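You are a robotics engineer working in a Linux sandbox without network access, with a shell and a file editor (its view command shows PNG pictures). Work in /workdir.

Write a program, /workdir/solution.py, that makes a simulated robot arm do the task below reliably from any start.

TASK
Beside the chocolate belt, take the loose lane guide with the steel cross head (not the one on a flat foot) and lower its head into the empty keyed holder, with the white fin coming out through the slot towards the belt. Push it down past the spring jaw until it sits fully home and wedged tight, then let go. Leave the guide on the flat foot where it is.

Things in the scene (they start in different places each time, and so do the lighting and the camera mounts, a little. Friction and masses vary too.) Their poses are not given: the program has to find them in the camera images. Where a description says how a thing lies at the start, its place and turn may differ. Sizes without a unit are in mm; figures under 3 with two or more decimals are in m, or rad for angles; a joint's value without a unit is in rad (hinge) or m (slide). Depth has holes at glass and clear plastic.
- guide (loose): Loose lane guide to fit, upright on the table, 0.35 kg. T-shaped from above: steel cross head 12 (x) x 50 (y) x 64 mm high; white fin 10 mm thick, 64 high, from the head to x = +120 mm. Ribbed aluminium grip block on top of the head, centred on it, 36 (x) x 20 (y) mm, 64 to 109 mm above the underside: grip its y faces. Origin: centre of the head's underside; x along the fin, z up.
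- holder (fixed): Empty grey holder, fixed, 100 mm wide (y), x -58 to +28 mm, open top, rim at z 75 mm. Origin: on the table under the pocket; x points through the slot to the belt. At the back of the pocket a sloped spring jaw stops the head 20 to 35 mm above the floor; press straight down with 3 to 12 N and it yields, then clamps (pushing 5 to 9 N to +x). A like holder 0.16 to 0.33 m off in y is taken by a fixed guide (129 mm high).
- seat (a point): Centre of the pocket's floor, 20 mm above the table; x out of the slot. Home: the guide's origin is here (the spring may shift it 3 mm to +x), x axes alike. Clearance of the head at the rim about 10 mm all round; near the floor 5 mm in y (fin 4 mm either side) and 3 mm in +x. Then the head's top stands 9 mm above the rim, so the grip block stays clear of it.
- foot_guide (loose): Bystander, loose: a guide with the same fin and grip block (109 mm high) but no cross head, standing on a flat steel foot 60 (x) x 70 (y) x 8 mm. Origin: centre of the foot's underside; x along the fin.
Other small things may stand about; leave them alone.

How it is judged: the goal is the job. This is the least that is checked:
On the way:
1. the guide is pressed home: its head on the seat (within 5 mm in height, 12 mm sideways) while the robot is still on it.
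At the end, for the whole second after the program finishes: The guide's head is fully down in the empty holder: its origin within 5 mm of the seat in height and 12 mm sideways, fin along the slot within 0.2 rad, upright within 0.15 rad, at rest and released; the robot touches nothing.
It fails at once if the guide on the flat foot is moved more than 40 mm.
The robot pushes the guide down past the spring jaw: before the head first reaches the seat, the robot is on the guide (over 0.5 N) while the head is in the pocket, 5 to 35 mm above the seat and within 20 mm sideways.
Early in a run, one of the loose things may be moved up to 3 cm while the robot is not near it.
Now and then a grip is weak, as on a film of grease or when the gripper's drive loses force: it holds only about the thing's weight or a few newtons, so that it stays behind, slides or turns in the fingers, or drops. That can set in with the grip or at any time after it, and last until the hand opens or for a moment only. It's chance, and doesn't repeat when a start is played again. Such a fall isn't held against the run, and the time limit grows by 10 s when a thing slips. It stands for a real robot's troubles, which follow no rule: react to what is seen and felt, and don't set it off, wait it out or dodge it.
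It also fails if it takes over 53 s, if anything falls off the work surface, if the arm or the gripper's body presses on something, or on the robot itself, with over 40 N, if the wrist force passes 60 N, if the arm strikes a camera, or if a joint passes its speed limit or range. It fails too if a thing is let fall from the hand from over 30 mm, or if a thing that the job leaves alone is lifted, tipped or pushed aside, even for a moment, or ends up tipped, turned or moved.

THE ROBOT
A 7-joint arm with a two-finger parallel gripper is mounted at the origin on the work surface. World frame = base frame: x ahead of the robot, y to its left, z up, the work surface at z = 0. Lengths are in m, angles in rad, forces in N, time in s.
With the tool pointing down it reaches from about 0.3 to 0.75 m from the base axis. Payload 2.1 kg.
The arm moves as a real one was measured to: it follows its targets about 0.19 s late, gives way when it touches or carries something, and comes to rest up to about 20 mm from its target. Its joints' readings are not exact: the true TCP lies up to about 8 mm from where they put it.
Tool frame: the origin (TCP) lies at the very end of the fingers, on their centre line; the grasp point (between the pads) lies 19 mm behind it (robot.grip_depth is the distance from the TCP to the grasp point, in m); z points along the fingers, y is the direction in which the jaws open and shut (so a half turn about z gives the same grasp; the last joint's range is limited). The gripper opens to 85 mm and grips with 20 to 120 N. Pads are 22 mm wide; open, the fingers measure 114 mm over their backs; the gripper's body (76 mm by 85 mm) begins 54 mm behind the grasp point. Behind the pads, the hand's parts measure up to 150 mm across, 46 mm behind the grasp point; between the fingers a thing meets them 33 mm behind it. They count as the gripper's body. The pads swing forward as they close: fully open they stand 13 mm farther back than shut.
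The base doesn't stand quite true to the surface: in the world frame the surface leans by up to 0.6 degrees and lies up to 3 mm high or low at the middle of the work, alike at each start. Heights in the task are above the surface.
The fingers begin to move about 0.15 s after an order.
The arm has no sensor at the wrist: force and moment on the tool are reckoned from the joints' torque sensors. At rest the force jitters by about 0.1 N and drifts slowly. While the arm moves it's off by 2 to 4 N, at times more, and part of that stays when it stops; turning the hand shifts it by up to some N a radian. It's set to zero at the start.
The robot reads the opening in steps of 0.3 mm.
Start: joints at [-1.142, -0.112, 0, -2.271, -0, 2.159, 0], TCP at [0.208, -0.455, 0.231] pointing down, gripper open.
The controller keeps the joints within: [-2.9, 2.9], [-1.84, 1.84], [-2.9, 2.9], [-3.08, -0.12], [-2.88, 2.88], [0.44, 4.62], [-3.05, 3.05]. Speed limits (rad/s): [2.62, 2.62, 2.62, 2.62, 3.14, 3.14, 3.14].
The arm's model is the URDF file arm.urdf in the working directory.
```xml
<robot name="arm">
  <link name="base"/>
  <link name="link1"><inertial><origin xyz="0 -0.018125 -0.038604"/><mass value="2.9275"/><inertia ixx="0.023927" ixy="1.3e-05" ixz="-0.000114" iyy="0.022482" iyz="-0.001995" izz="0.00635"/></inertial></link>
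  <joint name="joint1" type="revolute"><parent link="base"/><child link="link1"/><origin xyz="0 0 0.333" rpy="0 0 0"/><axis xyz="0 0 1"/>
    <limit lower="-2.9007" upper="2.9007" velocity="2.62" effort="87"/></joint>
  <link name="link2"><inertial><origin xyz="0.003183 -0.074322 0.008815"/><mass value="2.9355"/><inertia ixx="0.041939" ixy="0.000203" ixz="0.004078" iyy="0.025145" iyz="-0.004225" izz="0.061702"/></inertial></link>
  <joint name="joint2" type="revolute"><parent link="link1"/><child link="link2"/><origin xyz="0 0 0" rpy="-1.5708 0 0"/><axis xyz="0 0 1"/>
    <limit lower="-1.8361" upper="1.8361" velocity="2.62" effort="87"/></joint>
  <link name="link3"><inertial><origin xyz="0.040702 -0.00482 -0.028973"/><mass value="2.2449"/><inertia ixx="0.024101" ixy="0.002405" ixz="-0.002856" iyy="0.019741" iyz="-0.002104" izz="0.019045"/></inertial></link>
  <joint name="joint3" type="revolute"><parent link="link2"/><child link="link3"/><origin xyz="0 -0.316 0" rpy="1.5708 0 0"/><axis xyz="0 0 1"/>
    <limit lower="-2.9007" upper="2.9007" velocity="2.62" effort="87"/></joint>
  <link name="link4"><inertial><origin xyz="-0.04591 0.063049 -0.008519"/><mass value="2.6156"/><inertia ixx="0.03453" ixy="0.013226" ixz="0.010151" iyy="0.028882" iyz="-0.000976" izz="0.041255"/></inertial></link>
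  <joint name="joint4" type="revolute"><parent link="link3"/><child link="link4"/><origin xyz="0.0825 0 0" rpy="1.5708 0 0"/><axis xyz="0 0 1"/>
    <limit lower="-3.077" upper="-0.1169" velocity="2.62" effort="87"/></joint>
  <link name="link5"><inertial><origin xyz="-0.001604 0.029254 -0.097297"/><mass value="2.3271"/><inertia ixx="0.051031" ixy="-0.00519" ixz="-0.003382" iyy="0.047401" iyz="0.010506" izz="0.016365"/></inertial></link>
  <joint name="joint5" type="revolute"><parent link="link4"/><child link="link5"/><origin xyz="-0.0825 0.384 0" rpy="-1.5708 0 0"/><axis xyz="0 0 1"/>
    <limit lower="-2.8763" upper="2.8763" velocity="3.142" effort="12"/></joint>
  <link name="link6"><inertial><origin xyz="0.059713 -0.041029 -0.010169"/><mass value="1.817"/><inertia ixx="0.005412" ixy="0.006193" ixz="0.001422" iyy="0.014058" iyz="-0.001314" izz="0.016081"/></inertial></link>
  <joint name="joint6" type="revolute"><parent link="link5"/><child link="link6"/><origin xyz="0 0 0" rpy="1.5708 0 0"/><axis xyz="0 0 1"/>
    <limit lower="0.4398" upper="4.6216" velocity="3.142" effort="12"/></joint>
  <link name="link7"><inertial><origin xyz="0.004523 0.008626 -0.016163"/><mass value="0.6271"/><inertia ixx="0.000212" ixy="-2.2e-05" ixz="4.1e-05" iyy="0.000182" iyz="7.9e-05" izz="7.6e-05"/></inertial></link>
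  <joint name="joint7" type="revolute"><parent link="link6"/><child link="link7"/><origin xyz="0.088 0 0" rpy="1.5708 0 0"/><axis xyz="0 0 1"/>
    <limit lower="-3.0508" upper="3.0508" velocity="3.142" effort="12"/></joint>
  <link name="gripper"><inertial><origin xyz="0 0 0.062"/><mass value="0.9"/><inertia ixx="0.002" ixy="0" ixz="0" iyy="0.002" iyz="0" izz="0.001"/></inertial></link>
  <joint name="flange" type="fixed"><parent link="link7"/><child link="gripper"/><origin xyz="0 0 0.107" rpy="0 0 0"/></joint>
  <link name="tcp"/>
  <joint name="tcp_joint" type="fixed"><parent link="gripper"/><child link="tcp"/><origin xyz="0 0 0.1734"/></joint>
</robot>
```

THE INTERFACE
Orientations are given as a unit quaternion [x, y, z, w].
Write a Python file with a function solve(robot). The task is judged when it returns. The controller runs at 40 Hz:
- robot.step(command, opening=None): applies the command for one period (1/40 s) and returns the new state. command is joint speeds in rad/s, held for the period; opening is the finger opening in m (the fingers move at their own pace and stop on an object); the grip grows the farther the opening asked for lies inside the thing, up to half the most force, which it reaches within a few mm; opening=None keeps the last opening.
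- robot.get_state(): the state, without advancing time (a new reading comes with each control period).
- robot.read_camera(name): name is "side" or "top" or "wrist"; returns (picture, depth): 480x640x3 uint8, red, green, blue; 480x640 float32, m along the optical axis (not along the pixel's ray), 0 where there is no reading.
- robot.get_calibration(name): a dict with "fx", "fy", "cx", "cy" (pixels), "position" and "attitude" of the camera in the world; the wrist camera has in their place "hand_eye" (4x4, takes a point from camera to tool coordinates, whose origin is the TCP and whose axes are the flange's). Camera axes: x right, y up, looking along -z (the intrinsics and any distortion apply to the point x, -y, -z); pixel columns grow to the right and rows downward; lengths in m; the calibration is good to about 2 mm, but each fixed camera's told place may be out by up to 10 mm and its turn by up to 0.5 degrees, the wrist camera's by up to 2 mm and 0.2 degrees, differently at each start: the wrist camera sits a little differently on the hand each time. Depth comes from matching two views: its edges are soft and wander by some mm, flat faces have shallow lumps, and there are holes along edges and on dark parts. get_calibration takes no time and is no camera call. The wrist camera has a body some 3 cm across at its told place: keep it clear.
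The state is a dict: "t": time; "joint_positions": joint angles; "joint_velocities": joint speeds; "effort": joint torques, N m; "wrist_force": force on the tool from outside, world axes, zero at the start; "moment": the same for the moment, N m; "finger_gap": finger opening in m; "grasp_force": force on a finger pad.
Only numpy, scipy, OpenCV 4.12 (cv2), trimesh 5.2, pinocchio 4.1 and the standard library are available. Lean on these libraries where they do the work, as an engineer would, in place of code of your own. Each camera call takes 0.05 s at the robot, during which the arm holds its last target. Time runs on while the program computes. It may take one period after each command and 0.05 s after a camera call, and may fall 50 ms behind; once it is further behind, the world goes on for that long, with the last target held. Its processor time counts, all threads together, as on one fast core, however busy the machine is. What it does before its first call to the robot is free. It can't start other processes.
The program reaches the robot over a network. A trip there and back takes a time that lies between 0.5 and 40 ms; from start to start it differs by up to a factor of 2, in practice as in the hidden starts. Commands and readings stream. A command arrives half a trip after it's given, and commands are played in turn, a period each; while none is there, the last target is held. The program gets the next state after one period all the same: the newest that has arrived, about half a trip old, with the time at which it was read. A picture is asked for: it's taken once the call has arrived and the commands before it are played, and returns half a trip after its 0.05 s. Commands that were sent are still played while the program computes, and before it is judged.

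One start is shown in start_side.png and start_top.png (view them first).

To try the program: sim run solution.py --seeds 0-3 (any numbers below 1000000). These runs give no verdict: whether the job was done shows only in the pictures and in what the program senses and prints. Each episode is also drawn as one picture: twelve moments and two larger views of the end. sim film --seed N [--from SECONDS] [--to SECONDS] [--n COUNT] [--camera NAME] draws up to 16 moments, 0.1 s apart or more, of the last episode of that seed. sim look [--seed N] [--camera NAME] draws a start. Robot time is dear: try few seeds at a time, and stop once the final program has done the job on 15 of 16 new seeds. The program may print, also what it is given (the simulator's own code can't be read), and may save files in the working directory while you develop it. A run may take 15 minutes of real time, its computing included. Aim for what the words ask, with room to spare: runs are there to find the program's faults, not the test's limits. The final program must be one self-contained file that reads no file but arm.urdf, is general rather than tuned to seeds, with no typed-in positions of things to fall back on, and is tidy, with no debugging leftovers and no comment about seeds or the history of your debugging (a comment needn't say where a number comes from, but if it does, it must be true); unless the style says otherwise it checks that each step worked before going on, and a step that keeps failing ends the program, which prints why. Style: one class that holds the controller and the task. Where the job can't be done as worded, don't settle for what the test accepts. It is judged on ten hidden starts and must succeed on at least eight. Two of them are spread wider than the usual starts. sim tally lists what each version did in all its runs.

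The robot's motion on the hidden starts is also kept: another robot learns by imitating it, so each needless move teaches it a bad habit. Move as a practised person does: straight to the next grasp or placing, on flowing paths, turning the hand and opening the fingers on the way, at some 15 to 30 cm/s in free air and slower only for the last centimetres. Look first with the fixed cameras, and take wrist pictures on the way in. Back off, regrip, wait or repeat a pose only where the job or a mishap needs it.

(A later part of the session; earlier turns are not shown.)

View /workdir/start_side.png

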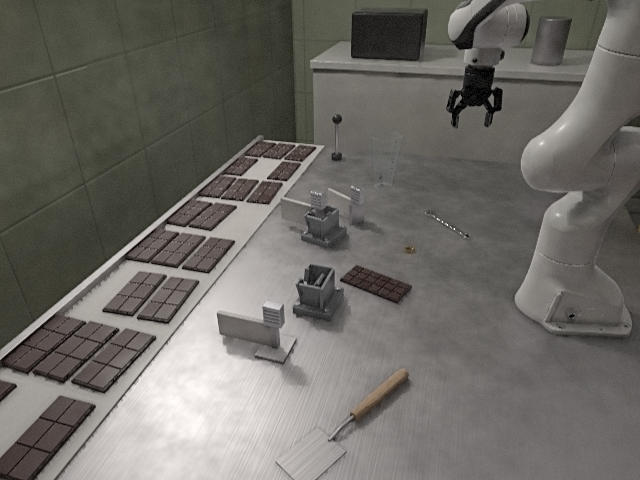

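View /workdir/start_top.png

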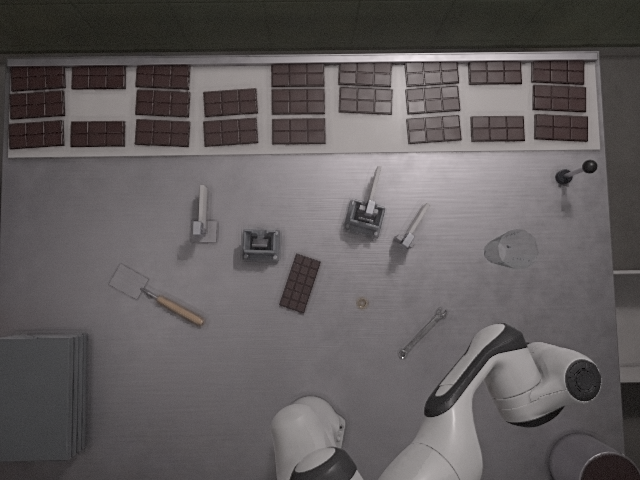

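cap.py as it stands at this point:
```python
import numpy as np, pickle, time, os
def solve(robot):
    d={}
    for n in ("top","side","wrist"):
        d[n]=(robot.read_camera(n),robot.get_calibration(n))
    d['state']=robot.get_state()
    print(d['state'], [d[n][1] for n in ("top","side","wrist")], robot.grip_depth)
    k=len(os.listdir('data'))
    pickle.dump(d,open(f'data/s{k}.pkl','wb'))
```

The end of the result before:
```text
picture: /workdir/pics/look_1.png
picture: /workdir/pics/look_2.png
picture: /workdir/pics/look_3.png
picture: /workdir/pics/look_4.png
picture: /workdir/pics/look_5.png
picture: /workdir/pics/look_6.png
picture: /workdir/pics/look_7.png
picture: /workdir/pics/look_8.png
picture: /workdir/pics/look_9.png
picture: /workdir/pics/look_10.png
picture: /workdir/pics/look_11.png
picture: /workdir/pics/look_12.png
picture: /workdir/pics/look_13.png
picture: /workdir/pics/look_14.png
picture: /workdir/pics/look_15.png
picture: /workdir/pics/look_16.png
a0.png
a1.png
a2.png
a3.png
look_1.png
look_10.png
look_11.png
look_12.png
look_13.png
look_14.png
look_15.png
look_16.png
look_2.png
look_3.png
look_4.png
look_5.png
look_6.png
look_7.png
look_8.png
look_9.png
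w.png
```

```bash
cd /workdir; python3 -c "
import cv2,numpy as np
I=[cv2.imread(f'pics/look_{i}.png') for i in range(1,17)];print(I[0].shape)
I=[i[110:400,100:600] for i in I]
cv2.imwrite('pics/m.png',np.vstack([np.hstack(I[r*4:r*4+4]) for r in range(4)]))"
```

View /workdir/pics/m.png

```text
(480, 640, 3)
```

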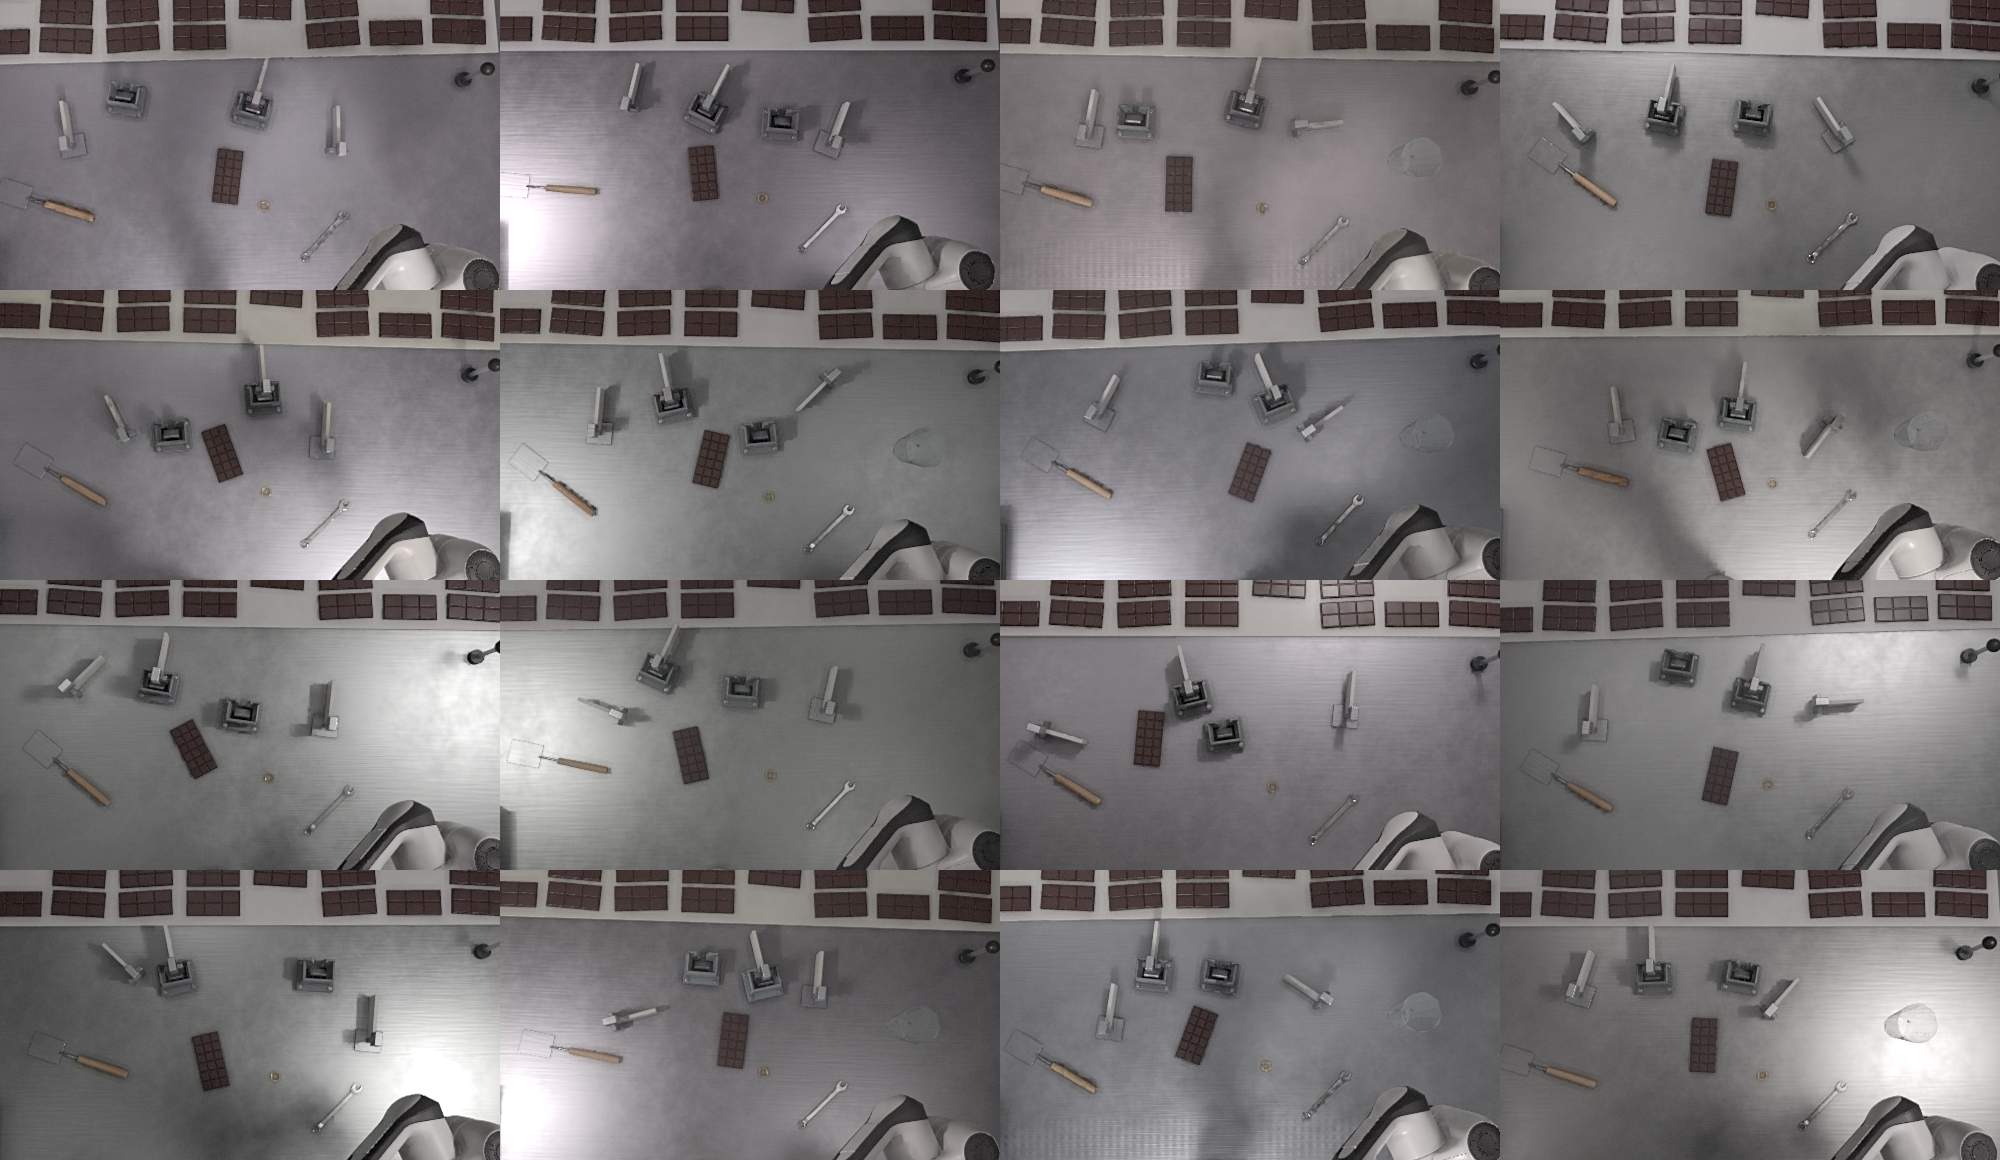

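```bash
cd /workdir; cat > coarse.py <<'E'
import numpy as np, cv2
from scipy.spatial.transform import Rotation as R
def cloud(dep,c,T=None):
    v,u=np.mgrid[:480,:640]
    P=np.stack([(u-c['cx'])/c['fx']*dep,-(v-c['cy'])/c['fy']*dep,-dep],-1)
    if T is None: return P@R.from_quat(c['attitude']).as_matrix().T+c['position']
    return P@T[:3,:3].T+T[:3,3]
def level(P,ok):
    Q=P[ok&(P[...,0]>.25)&(P[...,0]<.7)&(abs(P[...,1])<.55)&(abs(P[...,2])<.04)][::7]
    A=np.c_[Q[:,:2],np.ones(len(Q))];k=np.ones(len(Q),bool)
    for tol in (.01,.005,.004,.004):
        w=np.linalg.lstsq(A[k],Q[k,2],rcond=None)[0];k=abs(A@w-Q[:,2])<tol
    P=P.copy();P[...,2]-=P[...,:2]@w[:2]+w[2];return P,w
def detect(dep,c):
    P,w=level(cloud(dep,c),dep>0)
    ok=(dep>0)&(P[...,0]>.25)&(P[...,0]<.85)&(abs(P[...,1])<.6)
    n,L=cv2.connectedComponents(cv2.dilate((ok&(P[...,2]>.04)).astype(np.uint8),np.ones((3,3))))
    out=[]
    for i in range(1,n):
        Q=P[(L==i)&ok&(P[...,2]>.04)]
        if len(Q)<60: continue
        top=np.percentile(Q[:,2],97)
        if top<.085:
            out.append(('holder',Q[:,:2].mean(0),len(Q),top))
        elif top<.119:
            c0=Q[Q[:,2]>.095,:2].mean(0);f=Q[(Q[:,2]<.075)&(np.linalg.norm(Q[:,:2]-c0,axis=1)>.05),:2].mean(0)-c0
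            a=np.arctan2(f[1],f[0]);l=(Q[:,:2]-c0)@np.array([[np.cos(a),-np.sin(a)],[np.sin(a),np.cos(a)]])
            out.append(('guide',c0,a,((abs(l[:,0])<.012)&(abs(l[:,1])>.016)&(Q[:,2]<.075)).sum(),top))
    return out,w
if __name__=='__main__':
    import pickle
    for k in range(4):
        d=pickle.load(open(f'data/s{k}.pkl','rb'));(im,dep),c=d['top'];print(*detect(dep,c),sep='\n')
        (im,dep),c=d['side'];print(level(cloud(dep,c),dep>0)[1])
E
python3 coarse.py
cat > probe_body.py <<'E'
import pinocchio as pin, pickle, os
def solve(robot):
    m=pin.buildModelFromUrdf('arm.urdf');D=m.createData();f=m.getFrameId('tcp')
    def fk(q): pin.framesForwardKinematics(m,D,q);return D.oMf[f].homogeneous.copy()
    def ik(T,q):
        q=q.copy()
        for i in range(20):
            X=fk(q);e=np.r_[T[:3,3]-X[:3,3],pin.log3(T[:3,:3]@X[:3,:3].T)]
            J=pin.computeFrameJacobian(m,D,q,f,pin.LOCAL_WORLD_ALIGNED);Ji=np.linalg.pinv(J)
            z=np.zeros(7);z[2]=-.3*q[2]
            q+=Ji@e+z-Ji@J@z
            if abs(e).max()<1e-6:break
        return q
    def pose(p):
        T=np.eye(4);T[:3,3]=p[:3];T[:3,:3]=R.from_euler('xz',[np.pi,p[3]]).as_matrix();return T
    log=[];pics=[]
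    top=robot.read_camera('top');ct=robot.get_calibration('top');cw=robot.get_calibration('wrist')
    out,w=detect(top[1],ct);print(out)
    g=max([o for o in out if o[0]=='guide'],key=lambda o:o[3]);h=[o for o in out if o[0]=='holder'][0]
    s=robot.get_state();S={'q':s['joint_positions'].copy(),'p':np.r_[fk(s['joint_positions'])[:3,3],-1.142]}
    def snap(tag):
        a=robot.get_state();im=robot.read_camera('wrist');b=robot.get_state();pics.append((tag,im,a,b))
    def go(p,T,hold=.8,snaps=()):
        p0=S['p'];p=np.array(p);n=int(T*40)
        for i in range(1,n+1+int(hold*40)):
            u=min(i/n,1);u=u**3*(10-15*u+6*u*u)
            q=ik(pose(p0+(p-p0)*u),S['q']);s=robot.step((q-S['q'])*40);S['q']=q;log.append((q,s))
            if i in snaps: snap('mv')
        S['p']=p
    go([*g[1],.24,g[2]],2.5);snap('g')
    go([*g[1],.16,g[2]],1.,snaps=(20,));snap('g')
    go([*g[1],.24,g[2]],1.,0)
    go([*h[1],.24,0],2.5);snap('h')
    go([*h[1],.17,0],1.);snap('h')
    go([h[1][0]+.06,h[1][1],.16,0],1.,snaps=(20,));snap('h')
    go([*h[1],.17,1.5],1.5);snap('h')
    go([*h[1],.17,-1.5],2.5);snap('h')
    go([*h[1],.17,-2.8],1.5);snap('h')
    pickle.dump(dict(log=log,pics=pics,cw=cw,top=top,ct=ct),open('data/probe.pkl','wb'))
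E
(sed '/^if __name__/,$d' coarse.py; cat probe_body.py) > probe.py; sim run probe.py --seeds 0
```

```text
[('guide', array([ 0.57963589, -0.24223055]), np.float64(-2.4681318744803207), np.int64(18), np.float64(0.11142497935667166)), ('guide', array([0.48978808, 0.32169801]), np.float64(0.40377444363905), np.int64(7), np.float64(0.11071466162190502)), ('holder', array([0.46862025, 0.03812927]), 494, np.float64(0.07159214090292365))]
[0.00341434 0.00031234 0.00450402]
[ 0.00864698  0.00013625 -0.00638833]
[('holder', array([ 0.5844433 , -0.05277044]), 515, np.float64(0.07127809958115772)), ('guide', array([ 0.58718431, -0.33347948]), np.float64(-2.3183400991960363), np.int64(19), np.float64(0.11211867109229216)), ('guide', array([0.43355788, 0.31452502]), np.float64(-0.19850335268975405), np.int64(7), np.float64(0.11001439108175089))]
[ 0.00267163  0.00517622 -0.01178851]
[-0.00128752 -0.0031486  -0.00258941]
[('guide', array([0.56335669, 0.42028508]), np.float64(-0.41248141423108875), np.int64(14), np.float64(0.11144765306446493)), ('guide', array([ 0.43632129, -0.26206454]), np.float64(0.11266424039921985), np.int64(3), np.float64(0.11064601041483689)), ('holder', array([0.49478346, 0.15862295]), 496, np.float64(0.07153703169520231))]
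[-0.00211255 -0.00231318  0.00302616]
[-0.00501983  0.0006601  -0.00939629]
[('holder', array([ 0.5953354 , -0.16697943]), 472, np.float64(0.07090087912073575)), ('guide', array([ 0.49888857, -0.30258386]), np.float64(0.0536955908369909), np.int64(2), np.float64(0.11204021841475083)), ('guide', array([0.53848227, 0.3808656 ]), np.float64(-2.91457680031448), np.int64(15), np.float64(0.11237844456223837))]
[-0.00022663 -0.0092074   0.0034052 ]
[ 0.00368195 -0.01023419  0.00398566]
seed 0: ran (23.02 s, 0.05 s of it while the program computed)
  peaks (forces smoothed over 0.04 s; joint_speed as a share of its limit): {'wrist_N': 1.73, 'joint_speed': 0.71}
  printed:
    [('guide', array([0.56335669, 0.42028508]), np.float64(-0.41248141423108875), np.int64(14), np.float64(0.11144765306446493)), ('guide', array([ 0.43632129, -0.26206454]), np.float64(0.11266424039921985), np.int64(3), np.float64(0.11064601041483689)), ('holder', array([0.49478346, 0.15862295]), 496, np.float64(0.07153703169520231))]
seed 0 drawn, picture: /workdir/pics/film_5_0.png
1 run
```

View /workdir/pics/film_5_0.png

```bash
cd /workdir; python3 -c "import matplotlib" ; cat > u.py <<'E'
import pickle,numpy as np,cv2,pinocchio as pin
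np.set_printoptions(precision=4,suppress=True,linewidth=200)
from coarse import *
m=pin.buildModelFromUrdf('arm.urdf');D=m.createData();f=m.getFrameId('tcp')
def fk(q): pin.framesForwardKinematics(m,D,q);return D.oMf[f].homogeneous.copy()
def plot(series,fn,W=1800,H=220):
    cols=[(0,0,255),(0,160,0),(255,0,0),(0,160,200),(200,0,200),(200,200,0),(0,0,0)];ims=[]
    for name,t,Y in series:
        Y=np.array(Y,float).reshape(len(t),-1);t=np.array(t);im=np.full((H,W,3),255,np.uint8);lo,hi=Y.min(),Y.max()+1e-9
        X=lambda t_:(t_-t[0])/(t[-1]-t[0])*(W-1);F=lambda y:H-5-(y-lo)/(hi-lo)*(H-10)
        for s in range(int(t[0])+1,int(t[-1])+1): cv2.line(im,(int(X(s)),0),(int(X(s)),H),(220,)*3);cv2.putText(im,str(s),(int(X(s)),H-3),0,.4,(0,0,0))
        cv2.line(im,(0,int(F(0))),(W,int(F(0))),(180,)*3);cv2.line(im,(0,0),(W,0),(0,0,0))
        for j in range(Y.shape[1]): cv2.polylines(im,[np.c_[X(t),F(Y[:,j])].astype(np.int32)],False,cols[j],1,cv2.LINE_AA)
        cv2.putText(im,f'{name} [{lo:.4g},{hi:.4g}]',(5,15),0,.55,(0,0,0));ims.append(im)
    cv2.imwrite(fn,np.vstack(ims))
E
cat > a.py <<'E'
from u import *
d=pickle.load(open('data/probe.pkl','rb'));L=d['log']
t=np.array([s['t'] for q,s in L]);Q=np.array([q for q,s in L]);M=np.array([s['joint_positions'] for q,s in L])
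Qd=np.array([np.interp(t-.19,t,Q[:,j]) for j in range(7)]).T
P=np.array([fk(q)[:3,3] for q in Qd]);PM=np.array([fk(q)[:3,3] for q in M])
plot([('pos',t,PM),('qerr',t,M-Qd),('perr',t,PM-P),('rerr',t,[pin.log3(fk(a)[:3,:3]@fk(b)[:3,:3].T) for a,b in zip(M,Qd)]),('F',t,[s['wrist_force'] for q,s in L]),('M',t,[s['moment'] for q,s in L])],'pics/p.png')
print(np.diff(t)[:30])
ims=[]
for tag,(im,dep),a,b in d['pics']:
    print(tag,a['t'],b['t'])
    P=cloud(dep,d['cw'],fk(b['joint_positions'])@d['cw']['hand_eye'])
    h=cv2.applyColorMap(np.clip((P[...,2]+.02)/.16*255,0,255).astype(np.uint8),cv2.COLORMAP_TURBO);h[dep==0]=0
    ims.append(np.vstack([im[...,::-1],h]))
cv2.imwrite('pics/w1.png',np.hstack(ims[:3]));cv2.imwrite('pics/w2.png',np.hstack(ims[3:6]));cv2.imwrite('pics/w3.png',np.hstack(ims[7:10]))
E
python3 a.py
```

View /workdir/pics/p.png

View /workdir/pics/w1.png

View /workdir/pics/w2.png

View /workdir/pics/w3.png

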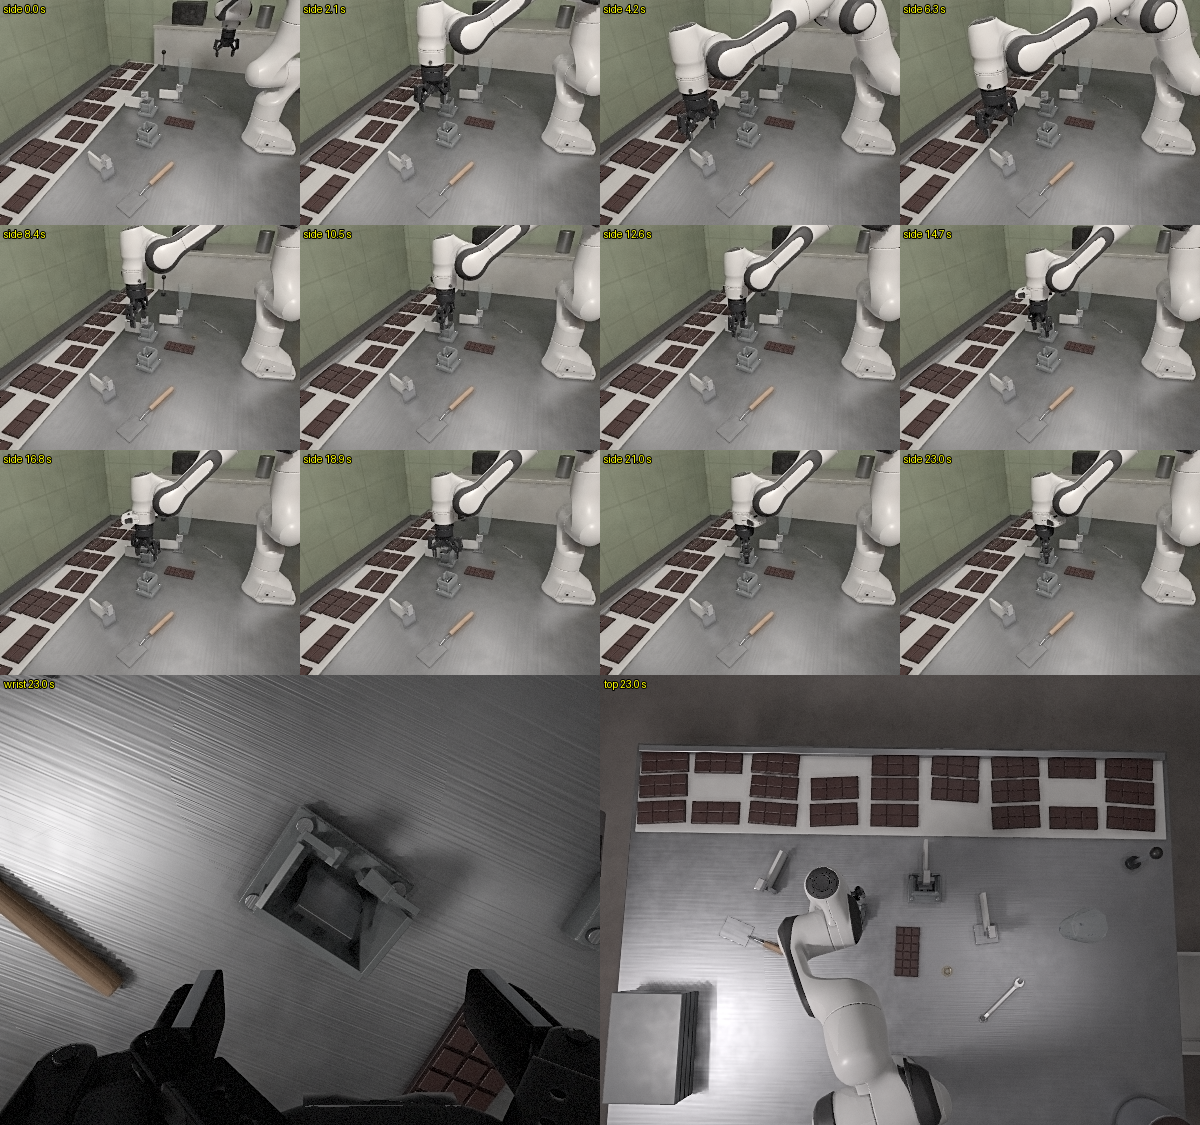

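```text
[0.025 0.025 0.025 0.025 0.025 0.025 0.025 0.025 0.025 0.025 0.025 0.025 0.025 0.025 0.025 0.025 0.025 0.025 0.025 0.025 0.025 0.025 0.025 0.025 0.025 0.025 0.025 0.025 0.025 0.025]
g 3.4083 3.4833
mv 3.9833 4.05
g 5.35 5.425
h 9.725 9.7917
h 11.5917 11.6667
mv 12.1667 12.2333
h 13.5333 13.6
h 15.9 15.975
h 19.275 19.3417
h 21.6417 21.7167
Traceback (most recent call last):
  File "<string>", line 1, in <module>
    import matplotlib
ModuleNotFoundError: No module named 'matplotlib'
```

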